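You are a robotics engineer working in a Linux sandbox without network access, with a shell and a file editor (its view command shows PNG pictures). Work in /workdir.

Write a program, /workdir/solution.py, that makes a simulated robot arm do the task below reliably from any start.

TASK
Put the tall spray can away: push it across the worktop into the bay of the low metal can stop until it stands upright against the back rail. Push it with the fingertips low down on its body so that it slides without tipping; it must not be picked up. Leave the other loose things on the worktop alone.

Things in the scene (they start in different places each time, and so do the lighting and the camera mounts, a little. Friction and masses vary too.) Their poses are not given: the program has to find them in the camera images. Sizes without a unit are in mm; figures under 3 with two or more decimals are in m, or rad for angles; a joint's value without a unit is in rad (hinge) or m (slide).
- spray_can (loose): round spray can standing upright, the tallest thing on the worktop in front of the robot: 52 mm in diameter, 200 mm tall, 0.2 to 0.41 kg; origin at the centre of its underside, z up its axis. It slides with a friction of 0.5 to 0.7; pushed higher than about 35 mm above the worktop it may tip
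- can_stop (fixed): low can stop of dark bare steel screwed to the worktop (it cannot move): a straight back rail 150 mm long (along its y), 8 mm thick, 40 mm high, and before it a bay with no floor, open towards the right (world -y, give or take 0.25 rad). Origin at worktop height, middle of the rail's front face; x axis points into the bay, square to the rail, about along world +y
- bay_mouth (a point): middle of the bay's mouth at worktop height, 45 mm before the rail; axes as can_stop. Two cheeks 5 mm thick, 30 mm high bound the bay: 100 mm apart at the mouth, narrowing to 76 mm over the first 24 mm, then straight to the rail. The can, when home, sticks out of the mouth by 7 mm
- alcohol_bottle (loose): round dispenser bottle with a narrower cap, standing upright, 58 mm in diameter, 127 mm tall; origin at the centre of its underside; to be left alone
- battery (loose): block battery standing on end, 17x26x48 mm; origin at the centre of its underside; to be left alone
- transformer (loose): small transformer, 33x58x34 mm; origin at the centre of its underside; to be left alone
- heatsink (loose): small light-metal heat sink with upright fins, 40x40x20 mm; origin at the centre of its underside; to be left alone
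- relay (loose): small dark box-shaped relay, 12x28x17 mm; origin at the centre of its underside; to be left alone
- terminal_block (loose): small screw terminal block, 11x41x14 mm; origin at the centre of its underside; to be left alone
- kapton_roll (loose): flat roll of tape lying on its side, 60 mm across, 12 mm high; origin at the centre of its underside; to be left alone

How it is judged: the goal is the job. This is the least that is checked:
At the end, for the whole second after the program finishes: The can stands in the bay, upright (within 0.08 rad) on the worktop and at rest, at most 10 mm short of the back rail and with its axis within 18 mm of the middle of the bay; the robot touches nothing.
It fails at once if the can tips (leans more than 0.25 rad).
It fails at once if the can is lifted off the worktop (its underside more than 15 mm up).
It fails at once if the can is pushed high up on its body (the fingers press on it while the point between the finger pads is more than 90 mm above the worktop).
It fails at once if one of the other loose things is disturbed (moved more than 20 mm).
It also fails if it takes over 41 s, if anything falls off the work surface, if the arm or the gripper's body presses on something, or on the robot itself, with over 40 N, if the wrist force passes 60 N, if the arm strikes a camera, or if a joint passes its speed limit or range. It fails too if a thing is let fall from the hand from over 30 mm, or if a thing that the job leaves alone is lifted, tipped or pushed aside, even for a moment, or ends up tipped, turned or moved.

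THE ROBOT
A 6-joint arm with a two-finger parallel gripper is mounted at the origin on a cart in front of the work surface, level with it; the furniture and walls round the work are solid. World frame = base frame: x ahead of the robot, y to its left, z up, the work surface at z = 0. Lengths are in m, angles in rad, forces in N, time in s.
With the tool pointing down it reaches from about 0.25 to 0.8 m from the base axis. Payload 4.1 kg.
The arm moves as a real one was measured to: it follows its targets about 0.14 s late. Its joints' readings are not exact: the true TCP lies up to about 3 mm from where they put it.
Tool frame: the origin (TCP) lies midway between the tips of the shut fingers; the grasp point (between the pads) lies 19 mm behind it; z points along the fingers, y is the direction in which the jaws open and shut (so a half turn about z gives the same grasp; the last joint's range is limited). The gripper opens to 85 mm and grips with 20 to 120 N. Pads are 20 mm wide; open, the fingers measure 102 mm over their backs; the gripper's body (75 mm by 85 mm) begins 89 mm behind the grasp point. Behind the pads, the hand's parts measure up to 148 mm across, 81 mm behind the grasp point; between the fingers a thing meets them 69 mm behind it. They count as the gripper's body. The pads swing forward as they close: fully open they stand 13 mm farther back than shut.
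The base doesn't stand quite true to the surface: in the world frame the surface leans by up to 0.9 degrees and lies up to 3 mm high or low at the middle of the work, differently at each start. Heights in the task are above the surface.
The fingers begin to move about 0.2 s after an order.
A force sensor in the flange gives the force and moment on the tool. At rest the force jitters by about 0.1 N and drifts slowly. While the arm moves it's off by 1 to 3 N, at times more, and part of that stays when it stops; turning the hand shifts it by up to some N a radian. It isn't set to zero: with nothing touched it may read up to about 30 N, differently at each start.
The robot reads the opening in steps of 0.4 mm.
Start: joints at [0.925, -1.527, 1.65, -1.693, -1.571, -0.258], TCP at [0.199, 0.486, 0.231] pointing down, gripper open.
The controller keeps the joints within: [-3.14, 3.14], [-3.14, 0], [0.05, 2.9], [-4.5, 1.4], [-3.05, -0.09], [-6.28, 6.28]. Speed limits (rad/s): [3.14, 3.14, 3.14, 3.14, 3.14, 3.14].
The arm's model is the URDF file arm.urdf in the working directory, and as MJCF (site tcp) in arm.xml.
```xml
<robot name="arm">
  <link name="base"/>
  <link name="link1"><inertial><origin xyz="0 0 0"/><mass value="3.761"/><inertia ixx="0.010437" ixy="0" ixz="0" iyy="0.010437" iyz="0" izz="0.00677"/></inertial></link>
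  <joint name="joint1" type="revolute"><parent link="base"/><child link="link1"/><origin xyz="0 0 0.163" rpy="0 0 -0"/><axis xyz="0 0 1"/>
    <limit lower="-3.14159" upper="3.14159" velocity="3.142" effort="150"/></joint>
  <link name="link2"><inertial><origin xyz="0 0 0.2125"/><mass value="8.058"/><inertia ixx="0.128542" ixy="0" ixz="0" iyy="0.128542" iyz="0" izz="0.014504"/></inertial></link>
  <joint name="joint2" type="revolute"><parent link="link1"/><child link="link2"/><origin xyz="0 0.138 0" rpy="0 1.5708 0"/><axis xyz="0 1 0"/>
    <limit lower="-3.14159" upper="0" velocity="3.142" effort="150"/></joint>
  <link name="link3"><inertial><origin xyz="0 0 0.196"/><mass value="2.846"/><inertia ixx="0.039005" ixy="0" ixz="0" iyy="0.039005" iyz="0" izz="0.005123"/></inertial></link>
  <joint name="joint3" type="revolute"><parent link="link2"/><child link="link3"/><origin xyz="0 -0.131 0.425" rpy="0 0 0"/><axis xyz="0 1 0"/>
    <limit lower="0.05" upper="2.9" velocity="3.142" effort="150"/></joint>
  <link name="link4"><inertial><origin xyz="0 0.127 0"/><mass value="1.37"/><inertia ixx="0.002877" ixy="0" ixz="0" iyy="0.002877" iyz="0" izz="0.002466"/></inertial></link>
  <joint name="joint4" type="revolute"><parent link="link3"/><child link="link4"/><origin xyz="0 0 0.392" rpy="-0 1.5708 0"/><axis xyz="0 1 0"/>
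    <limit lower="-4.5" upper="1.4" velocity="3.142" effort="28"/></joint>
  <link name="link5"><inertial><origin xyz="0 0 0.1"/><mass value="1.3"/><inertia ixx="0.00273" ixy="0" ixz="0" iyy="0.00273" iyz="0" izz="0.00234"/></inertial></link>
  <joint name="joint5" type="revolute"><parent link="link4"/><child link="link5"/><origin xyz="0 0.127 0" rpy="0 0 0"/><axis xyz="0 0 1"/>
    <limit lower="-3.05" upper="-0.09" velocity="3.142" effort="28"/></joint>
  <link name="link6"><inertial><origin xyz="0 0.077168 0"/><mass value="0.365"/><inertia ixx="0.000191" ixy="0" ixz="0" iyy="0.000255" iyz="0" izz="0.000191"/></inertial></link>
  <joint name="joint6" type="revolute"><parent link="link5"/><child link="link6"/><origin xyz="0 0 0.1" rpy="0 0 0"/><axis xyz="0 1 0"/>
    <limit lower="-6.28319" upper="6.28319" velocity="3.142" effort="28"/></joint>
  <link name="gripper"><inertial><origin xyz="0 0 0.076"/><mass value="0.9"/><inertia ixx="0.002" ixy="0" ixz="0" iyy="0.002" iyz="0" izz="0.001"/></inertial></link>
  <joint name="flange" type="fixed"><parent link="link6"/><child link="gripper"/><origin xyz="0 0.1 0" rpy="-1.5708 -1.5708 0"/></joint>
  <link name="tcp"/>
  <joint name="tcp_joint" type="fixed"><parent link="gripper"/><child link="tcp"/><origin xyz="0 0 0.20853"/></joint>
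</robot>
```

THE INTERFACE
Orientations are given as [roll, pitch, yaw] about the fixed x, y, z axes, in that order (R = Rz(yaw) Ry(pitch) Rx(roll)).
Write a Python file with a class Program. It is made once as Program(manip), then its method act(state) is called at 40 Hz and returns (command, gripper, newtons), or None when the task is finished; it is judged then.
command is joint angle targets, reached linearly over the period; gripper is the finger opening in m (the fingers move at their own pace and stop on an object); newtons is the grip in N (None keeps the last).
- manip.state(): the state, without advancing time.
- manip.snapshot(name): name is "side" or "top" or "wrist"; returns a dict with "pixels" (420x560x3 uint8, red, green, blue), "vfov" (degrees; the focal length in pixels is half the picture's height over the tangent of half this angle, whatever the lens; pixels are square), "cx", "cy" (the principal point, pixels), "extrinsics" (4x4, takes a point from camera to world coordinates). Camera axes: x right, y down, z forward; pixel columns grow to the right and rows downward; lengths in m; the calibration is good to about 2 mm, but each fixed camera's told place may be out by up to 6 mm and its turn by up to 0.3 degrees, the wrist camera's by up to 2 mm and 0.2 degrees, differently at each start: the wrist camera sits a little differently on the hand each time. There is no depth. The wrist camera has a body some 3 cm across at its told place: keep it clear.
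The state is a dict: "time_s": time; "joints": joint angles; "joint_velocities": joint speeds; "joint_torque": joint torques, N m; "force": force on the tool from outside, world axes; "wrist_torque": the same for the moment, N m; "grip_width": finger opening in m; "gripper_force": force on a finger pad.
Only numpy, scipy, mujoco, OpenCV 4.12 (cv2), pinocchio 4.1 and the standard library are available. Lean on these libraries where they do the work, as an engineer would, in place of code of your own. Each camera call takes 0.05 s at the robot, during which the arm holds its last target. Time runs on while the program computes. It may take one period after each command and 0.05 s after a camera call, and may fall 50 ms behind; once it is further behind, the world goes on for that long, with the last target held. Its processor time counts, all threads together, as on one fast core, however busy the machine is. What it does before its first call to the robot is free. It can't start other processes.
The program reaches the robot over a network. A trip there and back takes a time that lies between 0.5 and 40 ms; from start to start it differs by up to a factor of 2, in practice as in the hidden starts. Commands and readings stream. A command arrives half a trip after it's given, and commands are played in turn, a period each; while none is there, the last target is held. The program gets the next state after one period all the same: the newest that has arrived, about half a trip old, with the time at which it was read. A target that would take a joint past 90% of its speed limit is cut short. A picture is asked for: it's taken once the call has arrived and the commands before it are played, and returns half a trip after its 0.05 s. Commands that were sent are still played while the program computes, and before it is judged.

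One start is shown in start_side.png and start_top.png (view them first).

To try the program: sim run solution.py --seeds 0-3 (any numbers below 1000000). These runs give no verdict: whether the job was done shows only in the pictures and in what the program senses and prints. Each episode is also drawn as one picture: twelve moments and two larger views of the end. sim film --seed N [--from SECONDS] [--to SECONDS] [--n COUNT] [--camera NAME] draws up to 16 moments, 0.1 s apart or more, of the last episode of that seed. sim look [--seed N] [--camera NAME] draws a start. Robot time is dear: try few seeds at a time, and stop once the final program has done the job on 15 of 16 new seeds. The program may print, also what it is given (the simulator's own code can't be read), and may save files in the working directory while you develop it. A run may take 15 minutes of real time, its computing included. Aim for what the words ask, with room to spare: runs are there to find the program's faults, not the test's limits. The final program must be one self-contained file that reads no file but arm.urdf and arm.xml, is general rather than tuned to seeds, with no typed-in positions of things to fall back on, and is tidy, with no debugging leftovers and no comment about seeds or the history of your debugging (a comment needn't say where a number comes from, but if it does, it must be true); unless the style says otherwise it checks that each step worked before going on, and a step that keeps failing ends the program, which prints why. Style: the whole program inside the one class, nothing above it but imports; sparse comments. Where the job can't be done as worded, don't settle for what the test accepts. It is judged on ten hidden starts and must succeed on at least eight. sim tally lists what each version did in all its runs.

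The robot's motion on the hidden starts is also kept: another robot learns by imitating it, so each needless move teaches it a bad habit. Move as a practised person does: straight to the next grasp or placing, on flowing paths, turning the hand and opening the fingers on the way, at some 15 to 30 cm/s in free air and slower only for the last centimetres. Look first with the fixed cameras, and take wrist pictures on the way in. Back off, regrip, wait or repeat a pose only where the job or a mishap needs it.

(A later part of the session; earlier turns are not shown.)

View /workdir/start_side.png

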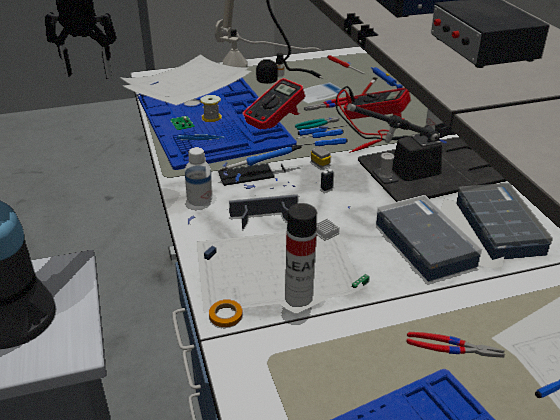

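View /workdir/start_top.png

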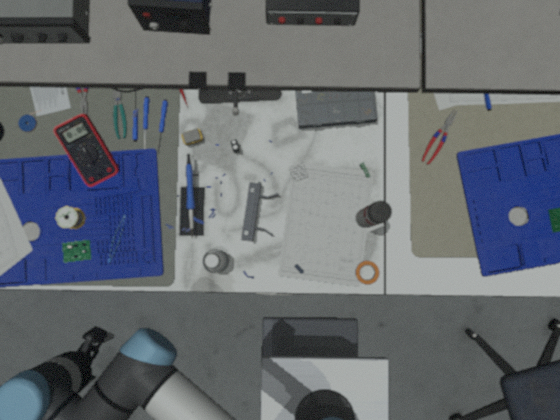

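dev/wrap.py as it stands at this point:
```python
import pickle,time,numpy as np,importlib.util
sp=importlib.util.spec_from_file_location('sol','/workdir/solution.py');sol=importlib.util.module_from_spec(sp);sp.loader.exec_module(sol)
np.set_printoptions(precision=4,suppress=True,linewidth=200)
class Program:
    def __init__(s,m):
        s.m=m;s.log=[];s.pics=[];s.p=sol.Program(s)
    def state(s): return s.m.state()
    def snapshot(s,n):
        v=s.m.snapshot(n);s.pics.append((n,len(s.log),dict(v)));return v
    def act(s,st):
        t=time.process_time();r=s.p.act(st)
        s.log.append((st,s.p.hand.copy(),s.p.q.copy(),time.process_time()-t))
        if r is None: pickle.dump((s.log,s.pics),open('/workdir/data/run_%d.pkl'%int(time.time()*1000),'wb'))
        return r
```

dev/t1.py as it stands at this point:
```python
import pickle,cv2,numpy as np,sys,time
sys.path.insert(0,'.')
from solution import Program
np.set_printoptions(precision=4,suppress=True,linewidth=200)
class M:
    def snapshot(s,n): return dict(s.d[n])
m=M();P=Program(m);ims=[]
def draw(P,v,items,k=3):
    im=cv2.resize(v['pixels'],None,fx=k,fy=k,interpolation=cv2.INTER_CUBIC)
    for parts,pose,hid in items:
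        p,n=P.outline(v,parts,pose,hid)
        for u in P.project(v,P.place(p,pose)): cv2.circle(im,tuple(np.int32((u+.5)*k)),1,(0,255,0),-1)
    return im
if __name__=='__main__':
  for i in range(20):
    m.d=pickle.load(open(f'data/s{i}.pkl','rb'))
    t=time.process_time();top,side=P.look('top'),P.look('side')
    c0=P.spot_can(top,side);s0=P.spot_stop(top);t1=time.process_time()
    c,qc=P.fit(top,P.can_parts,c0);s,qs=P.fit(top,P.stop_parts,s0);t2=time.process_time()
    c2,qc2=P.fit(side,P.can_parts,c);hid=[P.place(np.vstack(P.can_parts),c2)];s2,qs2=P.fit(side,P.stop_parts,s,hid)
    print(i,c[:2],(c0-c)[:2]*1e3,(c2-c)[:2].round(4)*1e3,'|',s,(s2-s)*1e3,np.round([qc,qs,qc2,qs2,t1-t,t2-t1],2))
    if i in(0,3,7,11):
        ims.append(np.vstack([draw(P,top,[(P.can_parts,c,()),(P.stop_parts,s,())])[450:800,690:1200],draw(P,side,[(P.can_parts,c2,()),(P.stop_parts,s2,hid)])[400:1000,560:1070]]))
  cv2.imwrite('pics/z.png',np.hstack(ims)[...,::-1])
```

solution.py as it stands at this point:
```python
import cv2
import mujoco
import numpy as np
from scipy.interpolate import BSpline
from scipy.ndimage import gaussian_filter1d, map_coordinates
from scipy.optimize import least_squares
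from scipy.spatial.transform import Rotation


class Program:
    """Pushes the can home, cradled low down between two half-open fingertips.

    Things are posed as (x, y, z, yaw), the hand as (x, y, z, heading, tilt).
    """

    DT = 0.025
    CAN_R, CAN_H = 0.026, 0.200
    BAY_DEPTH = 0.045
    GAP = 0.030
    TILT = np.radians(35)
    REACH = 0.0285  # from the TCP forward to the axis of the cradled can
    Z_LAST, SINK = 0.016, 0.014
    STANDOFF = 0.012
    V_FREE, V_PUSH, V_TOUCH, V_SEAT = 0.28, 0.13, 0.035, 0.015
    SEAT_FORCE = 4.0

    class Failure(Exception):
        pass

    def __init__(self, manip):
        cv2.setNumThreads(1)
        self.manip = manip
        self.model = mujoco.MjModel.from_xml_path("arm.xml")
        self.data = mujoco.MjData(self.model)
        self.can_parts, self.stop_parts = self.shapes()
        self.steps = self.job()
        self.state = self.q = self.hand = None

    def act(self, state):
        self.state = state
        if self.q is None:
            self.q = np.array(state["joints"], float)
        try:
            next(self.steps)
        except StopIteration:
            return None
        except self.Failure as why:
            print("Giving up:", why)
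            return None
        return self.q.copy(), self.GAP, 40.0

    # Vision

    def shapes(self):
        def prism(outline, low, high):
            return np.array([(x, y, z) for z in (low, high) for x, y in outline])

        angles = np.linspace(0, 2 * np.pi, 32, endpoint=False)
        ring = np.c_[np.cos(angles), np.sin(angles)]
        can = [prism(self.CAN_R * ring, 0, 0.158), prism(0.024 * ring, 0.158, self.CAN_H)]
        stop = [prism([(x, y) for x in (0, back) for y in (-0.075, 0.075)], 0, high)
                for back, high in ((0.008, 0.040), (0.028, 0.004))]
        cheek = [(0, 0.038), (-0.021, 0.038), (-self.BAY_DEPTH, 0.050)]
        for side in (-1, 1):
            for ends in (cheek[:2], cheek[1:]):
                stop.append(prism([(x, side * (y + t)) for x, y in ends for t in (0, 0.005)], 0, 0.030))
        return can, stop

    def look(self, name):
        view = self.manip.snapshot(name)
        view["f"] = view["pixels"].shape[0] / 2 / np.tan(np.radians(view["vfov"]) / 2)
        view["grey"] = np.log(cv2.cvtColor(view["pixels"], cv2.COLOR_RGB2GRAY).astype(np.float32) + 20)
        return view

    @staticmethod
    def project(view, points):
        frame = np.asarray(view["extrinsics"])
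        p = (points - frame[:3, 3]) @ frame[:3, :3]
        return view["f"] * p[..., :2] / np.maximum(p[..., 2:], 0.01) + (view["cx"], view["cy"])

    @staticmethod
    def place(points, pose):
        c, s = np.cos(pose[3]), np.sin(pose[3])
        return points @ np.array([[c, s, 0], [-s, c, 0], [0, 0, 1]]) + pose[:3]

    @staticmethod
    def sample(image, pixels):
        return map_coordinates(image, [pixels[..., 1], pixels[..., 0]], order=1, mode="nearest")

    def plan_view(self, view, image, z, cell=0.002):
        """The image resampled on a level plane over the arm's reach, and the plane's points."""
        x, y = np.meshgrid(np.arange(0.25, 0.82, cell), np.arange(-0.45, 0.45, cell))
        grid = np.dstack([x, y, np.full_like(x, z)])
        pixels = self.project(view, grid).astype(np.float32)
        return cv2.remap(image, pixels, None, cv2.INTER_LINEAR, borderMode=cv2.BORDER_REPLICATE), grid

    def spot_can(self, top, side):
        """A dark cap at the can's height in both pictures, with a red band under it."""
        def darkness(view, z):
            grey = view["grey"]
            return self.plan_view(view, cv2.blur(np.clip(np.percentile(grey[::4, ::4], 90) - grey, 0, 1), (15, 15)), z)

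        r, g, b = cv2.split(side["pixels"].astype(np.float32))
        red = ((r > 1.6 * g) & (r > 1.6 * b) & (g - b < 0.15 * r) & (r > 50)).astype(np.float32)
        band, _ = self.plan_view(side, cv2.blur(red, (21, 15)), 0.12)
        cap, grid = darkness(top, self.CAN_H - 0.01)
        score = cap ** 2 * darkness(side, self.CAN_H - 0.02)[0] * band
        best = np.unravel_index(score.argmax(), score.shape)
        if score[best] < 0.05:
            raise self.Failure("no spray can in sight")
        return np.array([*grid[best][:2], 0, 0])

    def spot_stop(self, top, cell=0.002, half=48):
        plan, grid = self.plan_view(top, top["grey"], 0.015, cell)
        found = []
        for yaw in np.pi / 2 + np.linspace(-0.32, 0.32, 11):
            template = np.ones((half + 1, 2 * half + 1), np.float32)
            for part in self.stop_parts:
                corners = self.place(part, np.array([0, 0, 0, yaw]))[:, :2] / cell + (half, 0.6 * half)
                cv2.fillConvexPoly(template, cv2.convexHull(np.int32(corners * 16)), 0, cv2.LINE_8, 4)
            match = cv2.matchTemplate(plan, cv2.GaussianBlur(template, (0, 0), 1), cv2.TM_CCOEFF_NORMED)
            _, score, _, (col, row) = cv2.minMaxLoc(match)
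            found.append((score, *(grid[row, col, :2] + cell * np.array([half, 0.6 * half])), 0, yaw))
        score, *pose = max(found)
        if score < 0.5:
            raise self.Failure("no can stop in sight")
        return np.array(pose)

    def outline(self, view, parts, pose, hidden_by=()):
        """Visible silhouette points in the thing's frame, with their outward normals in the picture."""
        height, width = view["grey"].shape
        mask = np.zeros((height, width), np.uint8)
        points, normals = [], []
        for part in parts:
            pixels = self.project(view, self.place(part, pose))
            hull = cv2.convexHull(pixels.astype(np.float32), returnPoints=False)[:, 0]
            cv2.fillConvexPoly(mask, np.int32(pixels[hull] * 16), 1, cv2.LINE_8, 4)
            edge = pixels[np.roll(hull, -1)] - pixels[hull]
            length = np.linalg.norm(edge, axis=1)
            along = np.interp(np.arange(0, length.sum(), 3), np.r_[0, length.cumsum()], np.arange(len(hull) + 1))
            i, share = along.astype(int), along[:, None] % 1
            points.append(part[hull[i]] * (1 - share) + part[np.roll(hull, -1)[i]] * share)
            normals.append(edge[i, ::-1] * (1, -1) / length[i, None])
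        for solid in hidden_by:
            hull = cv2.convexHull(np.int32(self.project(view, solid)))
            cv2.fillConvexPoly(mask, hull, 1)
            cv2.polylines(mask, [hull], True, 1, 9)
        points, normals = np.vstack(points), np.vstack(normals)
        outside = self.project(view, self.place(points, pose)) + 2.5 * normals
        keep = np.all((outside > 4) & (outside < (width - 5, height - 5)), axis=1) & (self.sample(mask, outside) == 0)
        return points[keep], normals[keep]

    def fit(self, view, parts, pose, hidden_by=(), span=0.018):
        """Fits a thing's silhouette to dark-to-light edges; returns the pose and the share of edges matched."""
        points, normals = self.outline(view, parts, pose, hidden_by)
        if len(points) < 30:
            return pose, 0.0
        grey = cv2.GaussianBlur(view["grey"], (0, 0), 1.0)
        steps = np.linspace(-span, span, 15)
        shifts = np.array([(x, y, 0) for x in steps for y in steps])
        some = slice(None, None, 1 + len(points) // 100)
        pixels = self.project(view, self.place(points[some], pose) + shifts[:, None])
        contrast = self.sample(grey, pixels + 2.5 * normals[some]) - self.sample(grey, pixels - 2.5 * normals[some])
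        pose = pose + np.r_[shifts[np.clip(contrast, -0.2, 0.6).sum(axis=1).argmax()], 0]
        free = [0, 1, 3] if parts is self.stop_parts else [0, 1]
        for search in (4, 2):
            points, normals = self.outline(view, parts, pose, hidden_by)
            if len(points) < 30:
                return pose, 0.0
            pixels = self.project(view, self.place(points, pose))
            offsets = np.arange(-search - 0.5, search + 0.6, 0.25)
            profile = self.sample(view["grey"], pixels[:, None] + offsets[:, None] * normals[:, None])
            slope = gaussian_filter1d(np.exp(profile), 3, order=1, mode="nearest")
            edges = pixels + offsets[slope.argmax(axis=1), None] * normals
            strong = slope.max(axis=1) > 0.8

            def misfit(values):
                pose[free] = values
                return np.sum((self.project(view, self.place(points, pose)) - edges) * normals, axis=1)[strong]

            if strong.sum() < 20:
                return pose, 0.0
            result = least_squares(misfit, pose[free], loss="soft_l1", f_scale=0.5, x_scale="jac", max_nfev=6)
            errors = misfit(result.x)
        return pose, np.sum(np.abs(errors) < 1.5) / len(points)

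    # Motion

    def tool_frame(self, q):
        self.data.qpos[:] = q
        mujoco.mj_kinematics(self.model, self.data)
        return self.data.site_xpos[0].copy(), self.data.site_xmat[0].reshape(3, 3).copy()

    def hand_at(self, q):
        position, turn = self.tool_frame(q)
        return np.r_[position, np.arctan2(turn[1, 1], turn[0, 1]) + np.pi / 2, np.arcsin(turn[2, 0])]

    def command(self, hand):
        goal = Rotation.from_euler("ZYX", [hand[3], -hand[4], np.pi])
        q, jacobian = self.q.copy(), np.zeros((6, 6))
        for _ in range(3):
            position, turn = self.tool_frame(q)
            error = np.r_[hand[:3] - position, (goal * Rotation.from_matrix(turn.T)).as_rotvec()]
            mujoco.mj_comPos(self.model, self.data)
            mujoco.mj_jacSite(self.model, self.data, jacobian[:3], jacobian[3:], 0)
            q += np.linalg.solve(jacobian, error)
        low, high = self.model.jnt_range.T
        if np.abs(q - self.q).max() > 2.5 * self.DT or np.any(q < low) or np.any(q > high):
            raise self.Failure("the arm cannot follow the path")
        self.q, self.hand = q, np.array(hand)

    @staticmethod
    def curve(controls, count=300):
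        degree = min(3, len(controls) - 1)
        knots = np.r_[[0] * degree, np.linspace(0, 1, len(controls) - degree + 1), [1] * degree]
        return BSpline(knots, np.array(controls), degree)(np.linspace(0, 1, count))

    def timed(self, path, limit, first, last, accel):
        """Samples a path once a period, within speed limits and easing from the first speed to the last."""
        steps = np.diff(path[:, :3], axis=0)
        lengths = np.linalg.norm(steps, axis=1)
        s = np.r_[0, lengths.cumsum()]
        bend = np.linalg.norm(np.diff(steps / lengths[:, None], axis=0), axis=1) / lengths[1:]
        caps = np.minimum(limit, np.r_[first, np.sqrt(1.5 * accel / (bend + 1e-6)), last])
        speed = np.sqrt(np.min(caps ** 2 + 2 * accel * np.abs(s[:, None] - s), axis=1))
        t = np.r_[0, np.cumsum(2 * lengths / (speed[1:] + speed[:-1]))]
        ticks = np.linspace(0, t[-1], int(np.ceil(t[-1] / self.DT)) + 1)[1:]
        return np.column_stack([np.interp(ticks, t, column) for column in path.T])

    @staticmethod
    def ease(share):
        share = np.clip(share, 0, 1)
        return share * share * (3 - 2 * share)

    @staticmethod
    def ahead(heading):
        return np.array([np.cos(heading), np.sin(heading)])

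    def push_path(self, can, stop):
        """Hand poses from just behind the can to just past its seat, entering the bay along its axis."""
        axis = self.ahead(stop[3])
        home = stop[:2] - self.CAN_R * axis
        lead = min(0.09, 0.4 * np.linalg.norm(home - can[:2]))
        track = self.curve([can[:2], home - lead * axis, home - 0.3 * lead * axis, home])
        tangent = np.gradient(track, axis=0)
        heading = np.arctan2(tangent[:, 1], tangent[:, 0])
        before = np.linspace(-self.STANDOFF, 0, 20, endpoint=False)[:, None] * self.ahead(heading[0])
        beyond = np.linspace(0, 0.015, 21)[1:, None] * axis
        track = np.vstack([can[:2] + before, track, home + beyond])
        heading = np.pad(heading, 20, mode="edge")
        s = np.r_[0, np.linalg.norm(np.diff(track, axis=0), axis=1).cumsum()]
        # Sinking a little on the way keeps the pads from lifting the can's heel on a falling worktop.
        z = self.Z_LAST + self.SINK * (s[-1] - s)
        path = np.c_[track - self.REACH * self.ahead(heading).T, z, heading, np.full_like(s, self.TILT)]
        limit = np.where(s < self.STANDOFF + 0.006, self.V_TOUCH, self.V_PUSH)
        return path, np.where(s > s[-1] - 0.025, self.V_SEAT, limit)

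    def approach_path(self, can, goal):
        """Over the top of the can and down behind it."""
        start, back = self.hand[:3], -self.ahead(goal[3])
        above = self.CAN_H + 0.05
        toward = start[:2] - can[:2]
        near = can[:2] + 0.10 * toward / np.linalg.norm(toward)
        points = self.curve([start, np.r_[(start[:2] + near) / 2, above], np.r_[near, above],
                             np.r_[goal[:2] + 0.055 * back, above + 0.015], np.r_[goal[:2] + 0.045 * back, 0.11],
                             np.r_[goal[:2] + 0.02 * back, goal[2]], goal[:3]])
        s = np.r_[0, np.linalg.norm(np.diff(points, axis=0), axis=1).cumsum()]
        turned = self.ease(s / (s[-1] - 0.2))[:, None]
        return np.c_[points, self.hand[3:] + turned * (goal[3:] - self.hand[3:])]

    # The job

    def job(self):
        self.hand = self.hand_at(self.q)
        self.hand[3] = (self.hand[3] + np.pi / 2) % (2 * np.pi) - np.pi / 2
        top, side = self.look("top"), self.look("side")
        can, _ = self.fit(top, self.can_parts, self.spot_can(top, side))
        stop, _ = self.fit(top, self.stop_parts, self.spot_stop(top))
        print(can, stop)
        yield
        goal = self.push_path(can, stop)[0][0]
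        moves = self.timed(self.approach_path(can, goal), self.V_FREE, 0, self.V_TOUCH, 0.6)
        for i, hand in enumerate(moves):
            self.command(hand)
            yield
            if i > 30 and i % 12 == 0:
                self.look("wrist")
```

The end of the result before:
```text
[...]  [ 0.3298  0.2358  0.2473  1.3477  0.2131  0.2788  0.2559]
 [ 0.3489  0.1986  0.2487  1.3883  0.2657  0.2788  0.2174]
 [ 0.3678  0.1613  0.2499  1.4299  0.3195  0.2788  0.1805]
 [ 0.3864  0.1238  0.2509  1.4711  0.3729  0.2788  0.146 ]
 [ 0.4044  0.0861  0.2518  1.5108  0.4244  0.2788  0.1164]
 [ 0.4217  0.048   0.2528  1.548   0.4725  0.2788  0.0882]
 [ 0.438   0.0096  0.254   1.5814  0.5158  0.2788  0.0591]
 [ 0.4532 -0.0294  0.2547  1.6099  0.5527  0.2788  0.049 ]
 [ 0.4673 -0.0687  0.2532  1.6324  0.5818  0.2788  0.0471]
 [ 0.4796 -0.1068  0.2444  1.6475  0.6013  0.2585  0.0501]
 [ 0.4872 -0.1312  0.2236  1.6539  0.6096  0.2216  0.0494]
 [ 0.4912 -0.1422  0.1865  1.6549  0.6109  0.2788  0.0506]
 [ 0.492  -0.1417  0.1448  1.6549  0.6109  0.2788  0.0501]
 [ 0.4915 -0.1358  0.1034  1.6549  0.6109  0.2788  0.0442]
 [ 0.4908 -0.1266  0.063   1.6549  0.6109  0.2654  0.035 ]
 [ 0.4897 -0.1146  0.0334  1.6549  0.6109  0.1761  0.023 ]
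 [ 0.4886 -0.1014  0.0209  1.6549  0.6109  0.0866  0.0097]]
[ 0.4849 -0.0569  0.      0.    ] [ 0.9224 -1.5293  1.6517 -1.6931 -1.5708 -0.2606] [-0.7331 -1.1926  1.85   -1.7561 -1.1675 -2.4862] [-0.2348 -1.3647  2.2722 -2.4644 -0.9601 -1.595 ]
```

```bash
cd /workdir; sim run dev/wrap.py --seeds 3-4; i=3; for f in data/run_*; do mv $f data/a$i.pkl; i=$((i+1)); done
cat > dev/t3.py <<'E'
import sys;sys.path.insert(0,'dev')
from t1 import *
log,pics=pickle.load(open(sys.argv[1],'rb'))
m.d={n:v for n,i,v in pics[:2]}
top,side=P.look('top'),P.look('side')
c,_=P.fit(top,P.can_parts,P.spot_can(top,side));s,_=P.fit(top,P.stop_parts,P.spot_stop(top));print(c,s)
ims=[]
for n,i,v in pics[2:]:
    m.d={n:v};w=P.look(n);t=time.process_time()
    c2,qc=P.fit(w,P.can_parts,c);hid=[P.place(np.vstack(P.can_parts),c2)];s2,qs=P.fit(w,P.stop_parts,s,hid)
    print(i,log[i-1][1][:3],((c2-c)*1e3)[:2].round(1),round(qc,2),((s2-s)*1e3).round(1),round(qs,2),round(time.process_time()-t,3))
    ims.append(draw(P,w,[(P.can_parts,c2,()),(P.stop_parts,s2,hid)],1))
while len(ims)%4: ims.append(ims[0]*0)
cv2.imwrite('pics/z.png',np.vstack([np.hstack(ims[r:r+4]) for r in range(0,len(ims),4)])[...,::-1])
E
python dev/t3.py data/a4.pkl; python dev/t3.py data/a3.pkl
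```

View /workdir/pics/z.png

```text
seed 3: ran (5.75 s)
  peaks (forces smoothed over 0.04 s; joint_speed as a share of its limit): {'wrist_N': 2.18, 'joint_speed': 0.42}
  printed:
    [ 0.4587 -0.0978  0.      0.    ] [0.47   0.1746 0.     1.6116]
seed 4: ran (5.81 s)
  peaks (forces smoothed over 0.04 s; joint_speed as a share of its limit): {'wrist_N': 2.2, 'joint_speed': 0.41}
  printed:
    [ 0.4942 -0.0961  0.      0.    ] [0.5167 0.2029 0.     1.3535]
seed 3 drawn, picture: /workdir/pics/film_22_3.png
seed 4 drawn, picture: /workdir/pics/film_22_4.png
2 run
[ 0.4942 -0.0961  0.      0.    ] [0.5167 0.2029 0.     1.3535]
38 [0.2858 0.314  0.2426] [0. 0.] 0.0 [10.1  4.4  0.  48.5] 0.7 0.011
50 [0.3234 0.2391 0.2463] [0. 0.] 0.0 [ 8.9  1.6  0.  19.7] 0.67 0.011
62 [0.3606 0.164  0.2491] [0. 0.] 0.0 [ 8.1  1.   0.  21.8] 0.74 0.013
74 [0.3967 0.0884 0.251 ] [0. 0.] 0.0 [ 7.4  1.5  0.  18.4] 0.75 0.012
86 [0.4305 0.0116 0.2528] [-12.9  12.9] 0.0 [ 6.7  2.7  0.  11.8] 0.76 0.015
98 [ 0.4602 -0.0668  0.2547] [13.2 -2. ] 0.2 [ 5.1  1.1  0.  18.6] 0.99 0.019
110 [ 0.4841 -0.1454  0.2447] [10.2 -0.8] 0.86 [ 4.2  0.9  0.  16.5] 0.99 0.02
122 [ 0.4943 -0.1817  0.1871] [ 9.5 -0.4] 0.94 [ 3.5  1.1  0.  14.3] 0.99 0.019
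134 [ 0.4953 -0.1753  0.1038] [9.4 0.7] 0.73 [0. 0. 0. 0.] 0.0 0.01
146 [ 0.495  -0.1541  0.0335] [ 9.8 -0.3] 0.79 [0. 0. 0. 0.] 0.0 0.01
[ 0.4587 -0.0978  0.      0.    ] [0.47   0.1746 0.     1.6116]
38 [0.2768 0.3101 0.2428] [0. 0.] 0.0 [ 1.5 10.4  0.   5.5] 0.84 0.018
50 [0.3104 0.2334 0.2465] [0. 0.] 0.0 [1.5 8.  0.  2.7] 0.71 0.019
62 [0.3435 0.1565 0.2493] [0. 0.] 0.0 [1.2 6.3 0.  8.9] 0.7 0.019
74 [0.3752 0.079  0.2512] [ 0.  12.9] 0.0 [ 0.6  5.   0.  12.5] 0.74 0.024
86 [0.4038 0.0003 0.2532] [-12.9  -5.1] 0.0 [-0.1  4.2  0.  15.4] 0.79 0.025
98 [ 0.4272 -0.0801  0.2546] [9.2 6.2] 0.29 [-0.8  3.2  0.  19.9] 0.87 0.032
110 [ 0.4434 -0.1568  0.239 ] [-1.6  1.7] 0.53 [-1.6  1.3  0.  24.3] 0.99 0.03
122 [ 0.4493 -0.1837  0.1726] [-1.5 -0.2] 0.56 [-2.   0.5  0.  26.9] 0.98 0.032
134 [ 0.4509 -0.1739  0.0896] [0.7 4.9] 0.39 [0. 0. 0. 0.] 0.0 0.018
146 [ 0.4533 -0.151   0.0269] [2.7 4.2] 0.51 [0. 0. 0. 0.] 0.0 0.015
```

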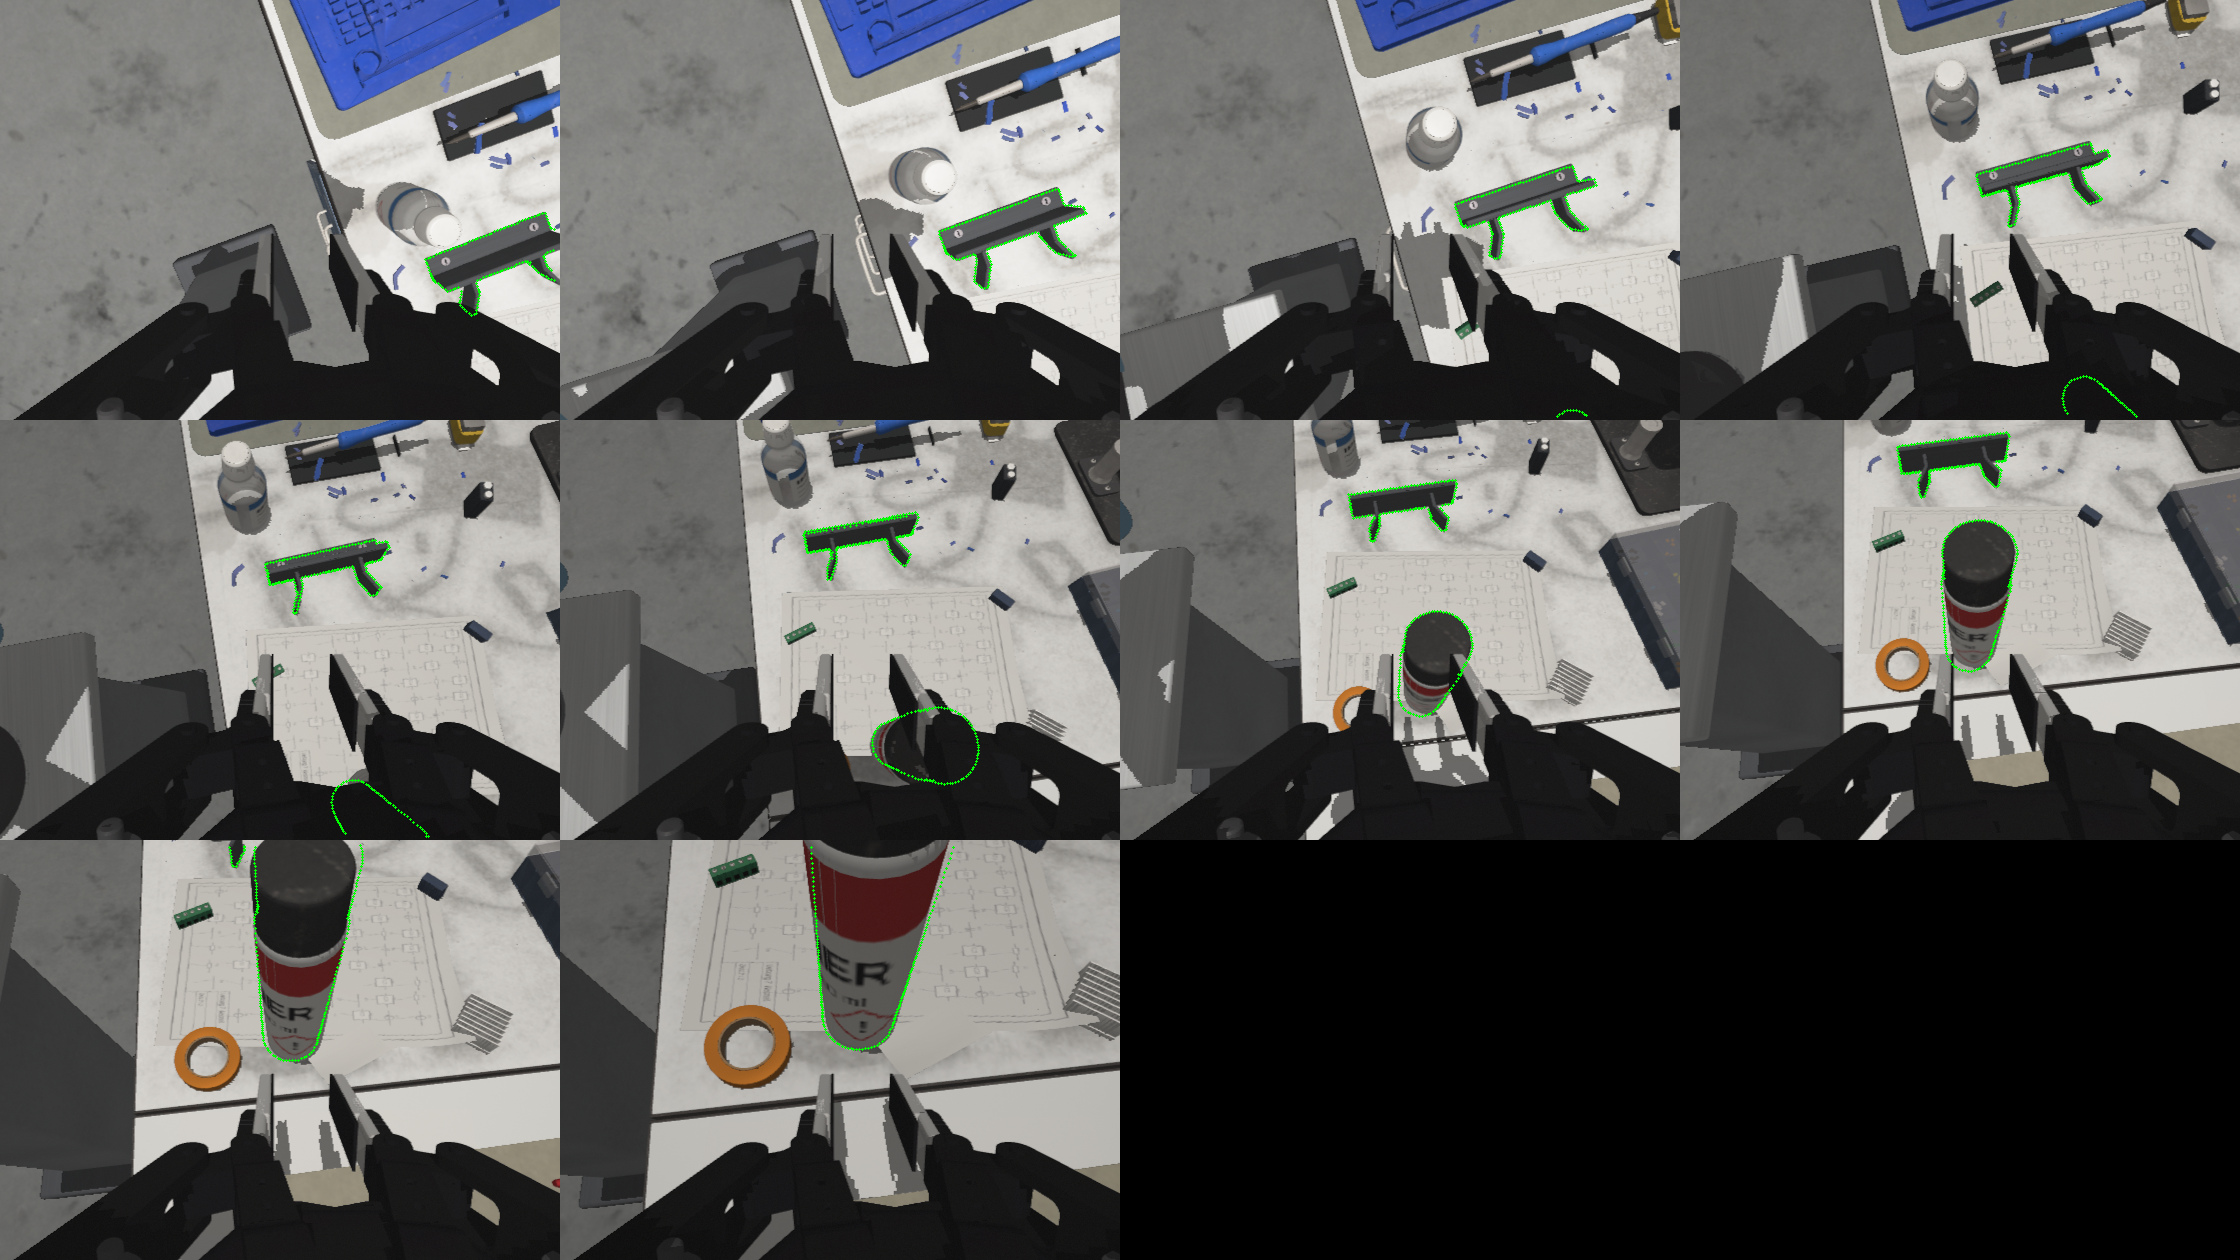

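```bash
cd /workdir; cat > dev/t4.py <<'E'
import sys;sys.path.insert(0,'dev')
from t1 import *
log,pics=pickle.load(open('data/a3.pkl','rb'))
m.d={n:v for n,i,v in pics[:2]}
top,side=P.look('top'),P.look('side')
c,_=P.fit(top,P.can_parts,P.spot_can(top,side));s,_=P.fit(top,P.stop_parts,P.spot_stop(top))
ims=[]
for k,sl in ((4,np.s_[500:1100,1200:2000]),(9,np.s_[0:1100,800:1500]),(10,np.s_[0:1100,800:1500])):
    m.d={'wrist':pics[k][2]};w=P.look('wrist')
    c2,qc=P.fit(w,P.can_parts,c);s2,qs=P.fit(w,P.stop_parts,s)
    a=draw(P,w,[(P.can_parts,c2,()),(P.stop_parts,s2,())],4)[sl];ims.append(np.pad(a,((0,1100-len(a)),(0,0),(0,0))))
cv2.imwrite('pics/z.png',np.hstack(ims)[...,::-1])
# straightness of the bench edge
for k in (3,5,6,7,8,9):
    g=cv2.cvtColor(pics[k][2]['pixels'],cv2.COLOR_RGB2GRAY)
    L=cv2.createLineSegmentDetector().detect(g)[0][:,0];l=np.hypot(L[:,0]-L[:,2],L[:,1]-L[:,3]);print(k,L[np.argsort(-l)[:3]].round(0).tolist())
T=np.array([l[0]['time_s'] for l in log]);X=np.array([P.tool_frame(l[0]['joints'])[0] for l in log]);C=np.array([l[1][:3] for l in log])
V=np.linalg.norm(np.diff(X,axis=0),axis=1)/np.maximum(np.diff(T),1e-6)
print(np.c_[T[1:],V,np.array([l[3] for l in log])[1:]][[0,1,2,3]+list(range(45,66))]);print(X[-1],C[-1])
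E
python dev/t4.py
```

View /workdir/pics/z.png

```text
3 [[299.0, 215.0, 228.0, 1.0], [231.0, 0.0, 298.0, 200.0], [15.0, 418.0, 173.0, 307.0]]
5 [[191.0, 0.0, 250.0, 267.0], [378.0, 20.0, 227.0, 54.0], [64.0, 383.0, 181.0, 301.0]]
6 [[181.0, 0.0, 227.0, 305.0], [14.0, 418.0, 178.0, 303.0], [269.0, 153.0, 385.0, 128.0]]
7 [[177.0, 1.0, 201.0, 302.0], [78.0, 369.0, 80.0, 226.0], [548.0, 124.0, 492.0, 10.0]]
8 [[174.0, 1.0, 182.0, 301.0], [56.0, 346.0, 70.0, 187.0], [413.0, 305.0, 558.0, 287.0]]
9 [[164.0, 1.0, 163.0, 287.0], [362.0, 265.0, 558.0, 242.0], [558.0, 248.0, 372.0, 269.0]]
[[0.1333 0.0001 0.0032]
 [0.1583 0.0003 0.0007]
 [0.1833 0.0028 0.    ]
 [0.2083 0.0091 0.0005]
 [1.3083 0.2542 0.0005]
 [1.3333 0.2619 0.    ]
 [1.3583 0.2674 0.0016]
 [1.3833 0.2712 0.    ]
 [1.4083 0.2736 0.0062]
 [1.4833 0.2585 0.    ]
 [1.5083 0.1911 0.    ]
 [1.5333 0.1806 0.    ]
 [1.5583 0.1919 0.    ]
 [1.5833 0.2101 0.001 ]
 [1.6083 0.2275 0.    ]
 [1.6333 0.242  0.0009]
 [1.6583 0.253  0.    ]
 [1.6833 0.2607 0.    ]
 [1.7083 0.2668 0.    ]
 [1.7333 0.2711 0.    ]
 [1.7583 0.2726 0.0059]
 [1.8333 0.259  0.    ]
 [1.8583 0.193  0.0011]
 [1.8833 0.181  0.0007]
 [1.9083 0.1918 0.    ]]
[ 0.4537 -0.1462  0.0238] [ 0.4546 -0.1381  0.0198]
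```

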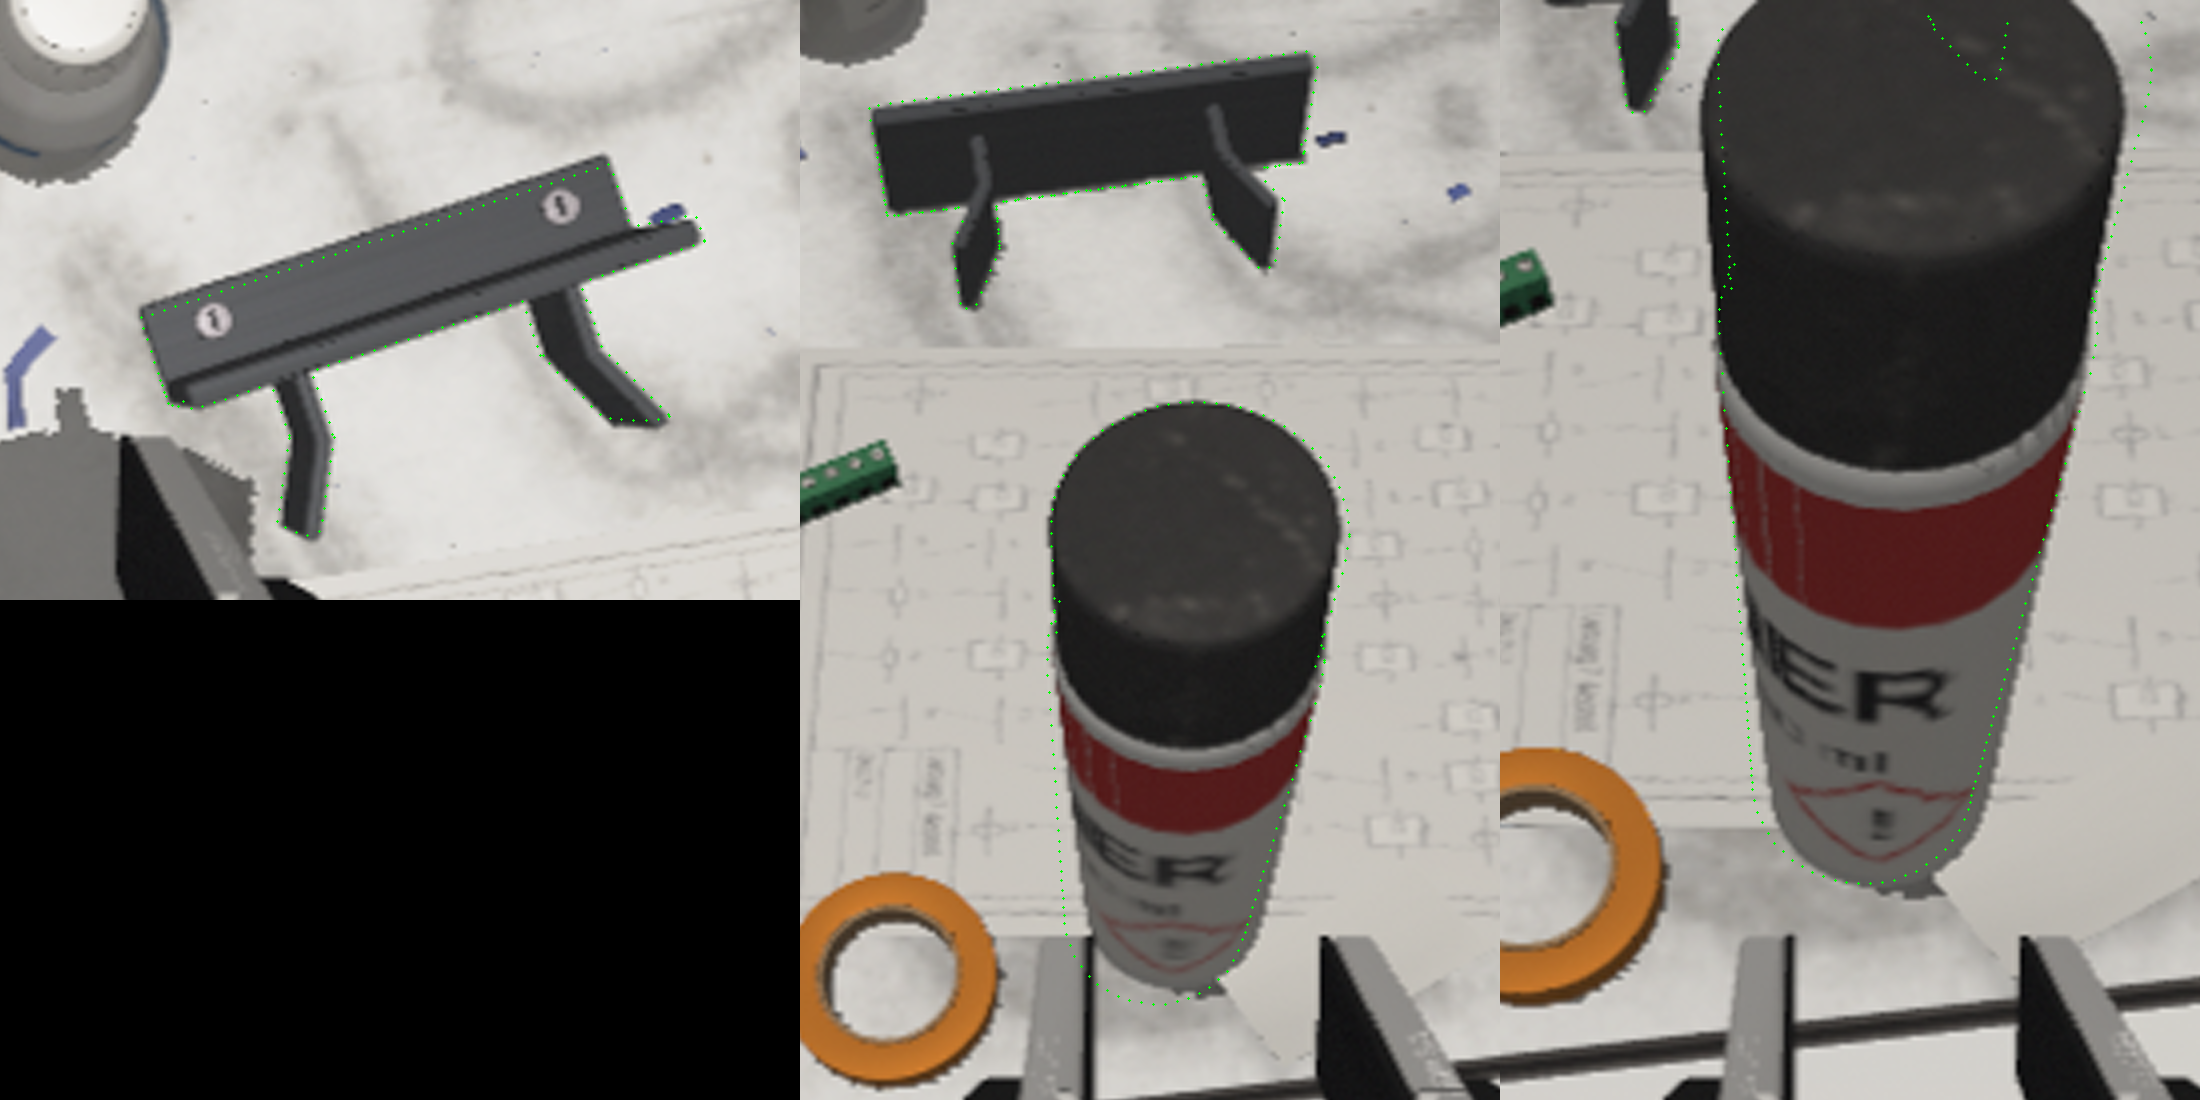

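```bash
cd /workdir; python - <<'E'
s=open('solution.py').read()
s=s.replace("(0.028, 0.004)","(0.030, 0.004)")
s=s.replace("""        return points @ np.array([[c, s, 0], [-s, c, 0], [0, 0, 1]]) + pose[:3]""",
"""        lean = np.array([[1, 0, -pose[4]], [0, 1, -pose[5]], [pose[4], pose[5], 1]])
        return points @ (np.array([[c, s, 0], [-s, c, 0], [0, 0, 1]]) @ lean) + pose[:3]""")
s=s.replace("[*grid[best][:2], 0, 0]","[*grid[best][:2], 0, 0, 0, 0]").replace("np.array([0, 0, 0, yaw])","np.array([0, 0, 0, yaw, 0, 0])").replace("0.6 * half])), 0, yaw))","0.6 * half])), 0, yaw, 0, 0))")
s=s.replace("pose = pose + np.r_[shifts[np.clip(contrast, -0.2, 0.6).sum(axis=1).argmax()], 0]","pose = pose + np.r_[shifts[np.clip(contrast, -0.2, 0.6).sum(axis=1).argmax()], 0, 0, 0]")
s=s.replace("""        free = [0, 1, 3] if parts is self.stop_parts else [0, 1]
        for search in (4, 2):""","""        guess = pose
        spread = np.array([0.02, 0.02, 0.002, 0.2 if parts is self.stop_parts else 0.001, 0.006, 0.006])
        for search in (6, 2):""")
s=s[:s.index("            def misfit")]+'''            if strong.sum() < 20:
                return pose, 0.0

            def misfit(trial):
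                errors = np.sum((self.project(view, self.place(points, trial)) - edges) * normals, axis=1)
                return np.r_[errors[strong] / np.hypot(1, errors[strong]) ** 0.5, (trial - guess) / spread]

            pose = least_squares(misfit, pose, method="lm", x_scale=spread, max_nfev=30).x
        return pose, np.sum(np.abs(misfit(pose)[:-6]) < 1) / len(points)

'''+s[s.index("    # Motion"):]
open('solution.py','w').write(s)
E
sed -i 's/((c2-c)\*1e3)\[:2\].round(1)/(c2*1e3).round(1)/; s/((s2-s)\*1e3).round(1)/(s2*1e3).round(1)/' dev/t3.py
python dev/t3.py data/a4.pkl; python dev/t3.py data/a3.pkl; python dev/t1.py
```

```text
[ 0.4953 -0.0971 -0.0004 -0.     -0.0071  0.0063] [ 0.5167  0.2027 -0.      1.3543 -0.0004  0.    ]
38 [0.2858 0.314  0.2426] [495.3 -97.1  -0.4  -0.   -7.1   6.3] 0.0 [ 525.1  207.3    3.2 1381.2   -0.7   -4.4] 0.92 0.023
50 [0.3234 0.2391 0.2463] [495.3 -97.1  -0.4  -0.   -7.1   6.3] 0.0 [ 523.9  205.9    3.4 1372.7    4.7  -12.4] 0.92 0.029
62 [0.3606 0.164  0.2491] [495.3 -97.1  -0.4  -0.   -7.1   6.3] 0.0 [ 523.5  204.2    3.2 1375.     1.4   -4. ] 0.76 0.025
74 [0.3967 0.0884 0.251 ] [495.3 -97.1  -0.4  -0.   -7.1   6.3] 0.0 [ 522.9  203.8    3.2 1373.2    2.8   -9. ] 0.96 0.029
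86 [0.4305 0.0116 0.2528] [479.8 -84.3  -0.4  -0.   -7.1   6.3] 0.0 [ 522.3  203.7    2.4 1372.9    0.3   -8.5] 0.97 0.04
98 [ 0.4602 -0.0668  0.2547] [507.6 -98.2  -0.4  -0.   -7.1   5.2] 0.21 [ 521.8  204.     0.9 1372.1   -3.   -15.7] 0.87 0.064
110 [ 0.4841 -0.1454  0.2447] [506.  -97.7   0.7   0.  -10.3   3.7] 0.87 [ 520.9  204.5   -0.6 1370.7   -1.4   -5.7] 0.97 0.051
122 [ 0.4943 -0.1817  0.1871] [505.2 -97.2   1.9   0.  -11.4  -3. ] 0.97 [ 520.3  204.9   -0.7 1367.2   -3.1   -4.4] 0.97 0.03
134 [ 0.4953 -0.1753  0.1038] [504.9 -97.2   3.1   0.  -12.4  -9.2] 0.95 [ 516.7  202.7   -0.  1354.3   -0.4    0. ] 0.0 0.016
146 [ 0.495  -0.1541  0.0335] [504.7 -97.9   5.6   0.  -11.3  -0.7] 1.0 [ 516.7  202.7   -0.  1354.3   -0.4    0. ] 0.0 0.018
[ 0.4599 -0.098  -0.0003 -0.     -0.0095  0.0043] [ 0.4699  0.1743 -0.0001  1.6135 -0.0003  0.0001]
38 [0.2768 0.3101 0.2428] [459.9 -98.   -0.3  -0.   -9.5   4.3] 0.0 [ 471.5  184.2    0.5 1614.6    1.4   -2.7] 0.92 0.023
50 [0.3104 0.2334 0.2465] [459.9 -98.   -0.3  -0.   -9.5   4.3] 0.0 [ 471.1  182.9    0.8 1616.2    0.7   -8.8] 0.95 0.021
62 [0.3435 0.1565 0.2493] [459.9 -98.   -0.3  -0.   -9.5   4.3] 0.0 [ 470.7  181.6    1.3 1620.1   -0.1  -16.3] 0.93 0.018
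74 [0.3752 0.079  0.2512] [477.9 -80.   -0.3  -0.   -9.5   4.3] 0.0 [ 470.3  179.4    1.2 1624.5   -3.2   -4. ] 0.94 0.018
86 [0.4038 0.0003 0.2532] [ 447.1 -103.2   -0.3   -0.    -9.5    4.3] 0.0 [ 469.8  178.6    0.5 1626.8   -4.3   -5.6] 0.97 0.02
98 [ 0.4272 -0.0801  0.2546] [467.2 -92.1   1.2  -0.    0.9   6.2] 0.3 [ 469.2  178.3   -0.5 1630.4   -2.2   -3.7] 0.96 0.031
110 [ 0.4434 -0.1568  0.239 ] [463.6 -94.2  -3.3  -0.  -31.   -2.3] 0.81 [ 468.6  178.1   -2.5 1635.3   -2.9   -5.2] 0.99 0.027
122 [ 0.4493 -0.1837  0.1726] [463.2 -94.1  -3.5   0.  -31.9  -5.7] 0.93 [ 468.1  178.7   -3.4 1635.9   -3.8   -4.6] 0.99 0.03
134 [ 0.4509 -0.1739  0.0896] [463.5 -93.4  -3.7   0.  -33.8 -11.8] 0.93 [ 469.9  174.3   -0.1 1613.5   -0.3    0.1] 0.0 0.016
146 [ 0.4533 -0.151   0.0269] [463.2 -94.5   0.5  -0.  -31.1   1.1] 0.96 [ 469.9  174.3   -0.1 1613.5   -0.3    0.1] 0.0 0.017
0 [ 0.4771 -0.0891] [ 0.9263 -6.9415] [ 5.7 -8.5] | [ 0.4911  0.244   0.      1.7926 -0.0007 -0.0001] [  6.8462 -13.1285  -1.2326 -13.9447   3.1485  -2.0338] [0.98 0.99 0.92 0.89 0.09 0.03]
1 [ 0.5258 -0.0396] [-1.777   3.6338] [-6.6  4.1] | [ 0.5065  0.1773  0.0003  1.3173 -0.      0.0012] [-6.1435  2.5897  0.5646 10.175   2.0602  2.1652] [0.96 0.77 0.95 0.97 0.08 0.04]
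2 [ 0.4599 -0.098 ] [-1.9332 -3.9867] [ 3.8 -0.8] | [ 0.4699  0.1743 -0.0001  1.6135 -0.0003  0.0001] [ 1.9809 -6.9668 -0.6701 -0.803  -0.1368 -1.9204] [0.93 0.99 0.88 0.99 0.09 0.04]
3 [ 0.5055 -0.059 ] [-3.5044  5.0136] [1.  6.5] | [ 0.4858  0.1855 -0.      1.3662 -0.0002 -0.0004] [ -3.9401 -12.2937   0.932    7.5839   1.2113   2.4264] [0.94 0.98 0.97 0.71 0.1  0.04]
4 [ 0.4567 -0.0972] [-2.6996 -0.836 ] [0.5 1.9] | [ 0.5131  0.2254 -0.0002  1.4626 -0.0003 -0.0003] [-1.2285  6.5429 -0.2684 -5.6489 -0.2139 -2.2003] [0.98 1.   0.95 0.93 0.08 0.03]
5 [ 0.4953 -0.0971] [ 0.7281 -0.8765] [7.4 2.1] | [ 0.5167  0.2027 -0.      1.3543 -0.0004  0.    ] [ 2.5154 -1.1961 -0.3483 -1.7726  1.4484 -1.2729] [0.93 0.97 0.94 0.99 0.07 0.03]
6 [ 0.5352 -0.0758] [-1.1923  9.7979] [ 6.  14.7] | [ 0.4973  0.1859  0.0002  1.5091 -0.      0.0002] [  7.1563  11.9773  -0.6388 -10.8969   0.1481  -2.2296] [0.93 0.99 0.98 0.98 0.07 0.02]
7 [ 0.4819 -0.0446] [0.1474 4.62  ] [-5.5  5.1] | [ 0.5042  0.2324  0.0001  1.4346 -0.0002 -0.0002] [-4.733   6.3781 -0.4374  5.8589 -0.4155 -1.5486] [0.98 1.   0.91 0.98 0.09 0.04]
8 [ 0.5237 -0.1014] [ 0.2884 -6.5815] [ 3.1 -0.8] | [ 0.4845  0.2367  0.0002  1.7109 -0.0008  0.0001] [  1.8585  -9.6173  -1.0226 -22.1992   4.0718   0.3864] [1.   0.98 0.93 0.91 0.09 0.04]
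9 [ 0.5206 -0.0341] [-6.5791  4.0704] [-13.   1.] | [ 0.5234  0.1861 -0.      1.7061  0.0007 -0.0003] [-12.089   -0.0511  -0.4386  -8.6609   0.9501  -1.8063] [0.87 0.98 0.92 1.   0.09 0.04]
10 [ 0.4975 -0.1222] [6.5471 4.2346] [-2.7  4.5] | [ 0.5231  0.1802  0.      1.3961 -0.0002  0.0001] [ -0.5765  10.8022  -0.1688 -14.4006   1.7261  -2.4696] [1.   1.   0.91 1.   0.09 0.04]
11 [ 0.4554 -0.0382] [2.6162 6.2218] [13.2  5.9] | [ 0.4642  0.199  -0.0001  1.3373 -0.0003  0.0003] [ 8.2341  4.1067 -0.3324  7.2543 -0.0085 -1.5336] [0.86 0.99 1.   0.98 0.09 0.04]
12 [ 0.4797 -0.1093] [-3.7243  1.3385] [-1.3  2.3] | [ 0.4807  0.2409 -0.0003  1.4087 -0.0001 -0.0004] [-7.6563 -1.6787 -1.128  15.2387 -1.515  -1.7391] [0.9  1.   0.99 1.   0.09 0.04]
13 [ 0.464  -0.0333] [-1.9631  3.2858] [-4.7  0.7] | [0.5212 0.2313 0.0001 1.4507 0.0001 0.    ] [-5.965   0.9377 -0.4222 -9.3773  0.4672 -1.0435] [1.   1.   0.91 0.98 0.09 0.04]
14 [ 0.5118 -0.047 ] [-1.7663 -5.045 ] [-0.4 -4.7] | [0.4778 0.1921 0.0001 1.5252 0.001  0.0009] [ -2.2058 -12.5065  -0.7392   4.8639   0.2192  -2.9303] [0.98 0.95 0.99 0.96 0.08 0.04]
15 [ 0.4673 -0.0959] [ 0.7388 -6.1187] [ 7.  15.7] | [ 0.5087  0.1764  0.0003  1.5079  0.0009 -0.0001] [ 1.8528 -8.7174 -0.6268  3.69    0.4561 -0.7867] [0.91 0.98 0.76 1.   0.07 0.04]
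16 [ 0.5023 -0.1414] [3.7445 7.4435] [6.  5.8] | [0.4952 0.1904 0.0001 1.4923 0.0003 0.    ] [ 5.6117  4.0461 -1.1336  1.8194 -0.2157 -2.1002] [0.95 1.   0.95 1.   0.09 0.04]
17 [ 0.4989 -0.1234] [ -2.912  -10.6352] [ -3.6 -10.2] | [ 0.5056  0.2294  0.      1.3425 -0.0005 -0.0005] [-1.1816 -5.7288 -1.1229 -3.9605 -0.413  -2.0618] [0.98 0.99 0.89 0.99 0.1  0.04]
18 [ 0.5349 -0.0732] [-2.8615  5.1882] [-1.8  7. ] | [ 0.4918  0.2225  0.0001  1.361   0.0001 -0.0008] [-3.8005  6.7202 -0.3025 13.8938 -1.894  -0.861 ] [0.98 0.99 0.98 0.96 0.09 0.04]
19 [ 0.4849 -0.0563] [-0.8682 -5.7181] [-3.3 -3.4] | [ 0.4939  0.2419 -0.0002  1.3558  0.0002 -0.0003] [-2.7902 -4.6278 -0.9028  7.2773 -0.4753 -2.1874] [0.93 1.   0.86 0.99 0.1  0.04]
```

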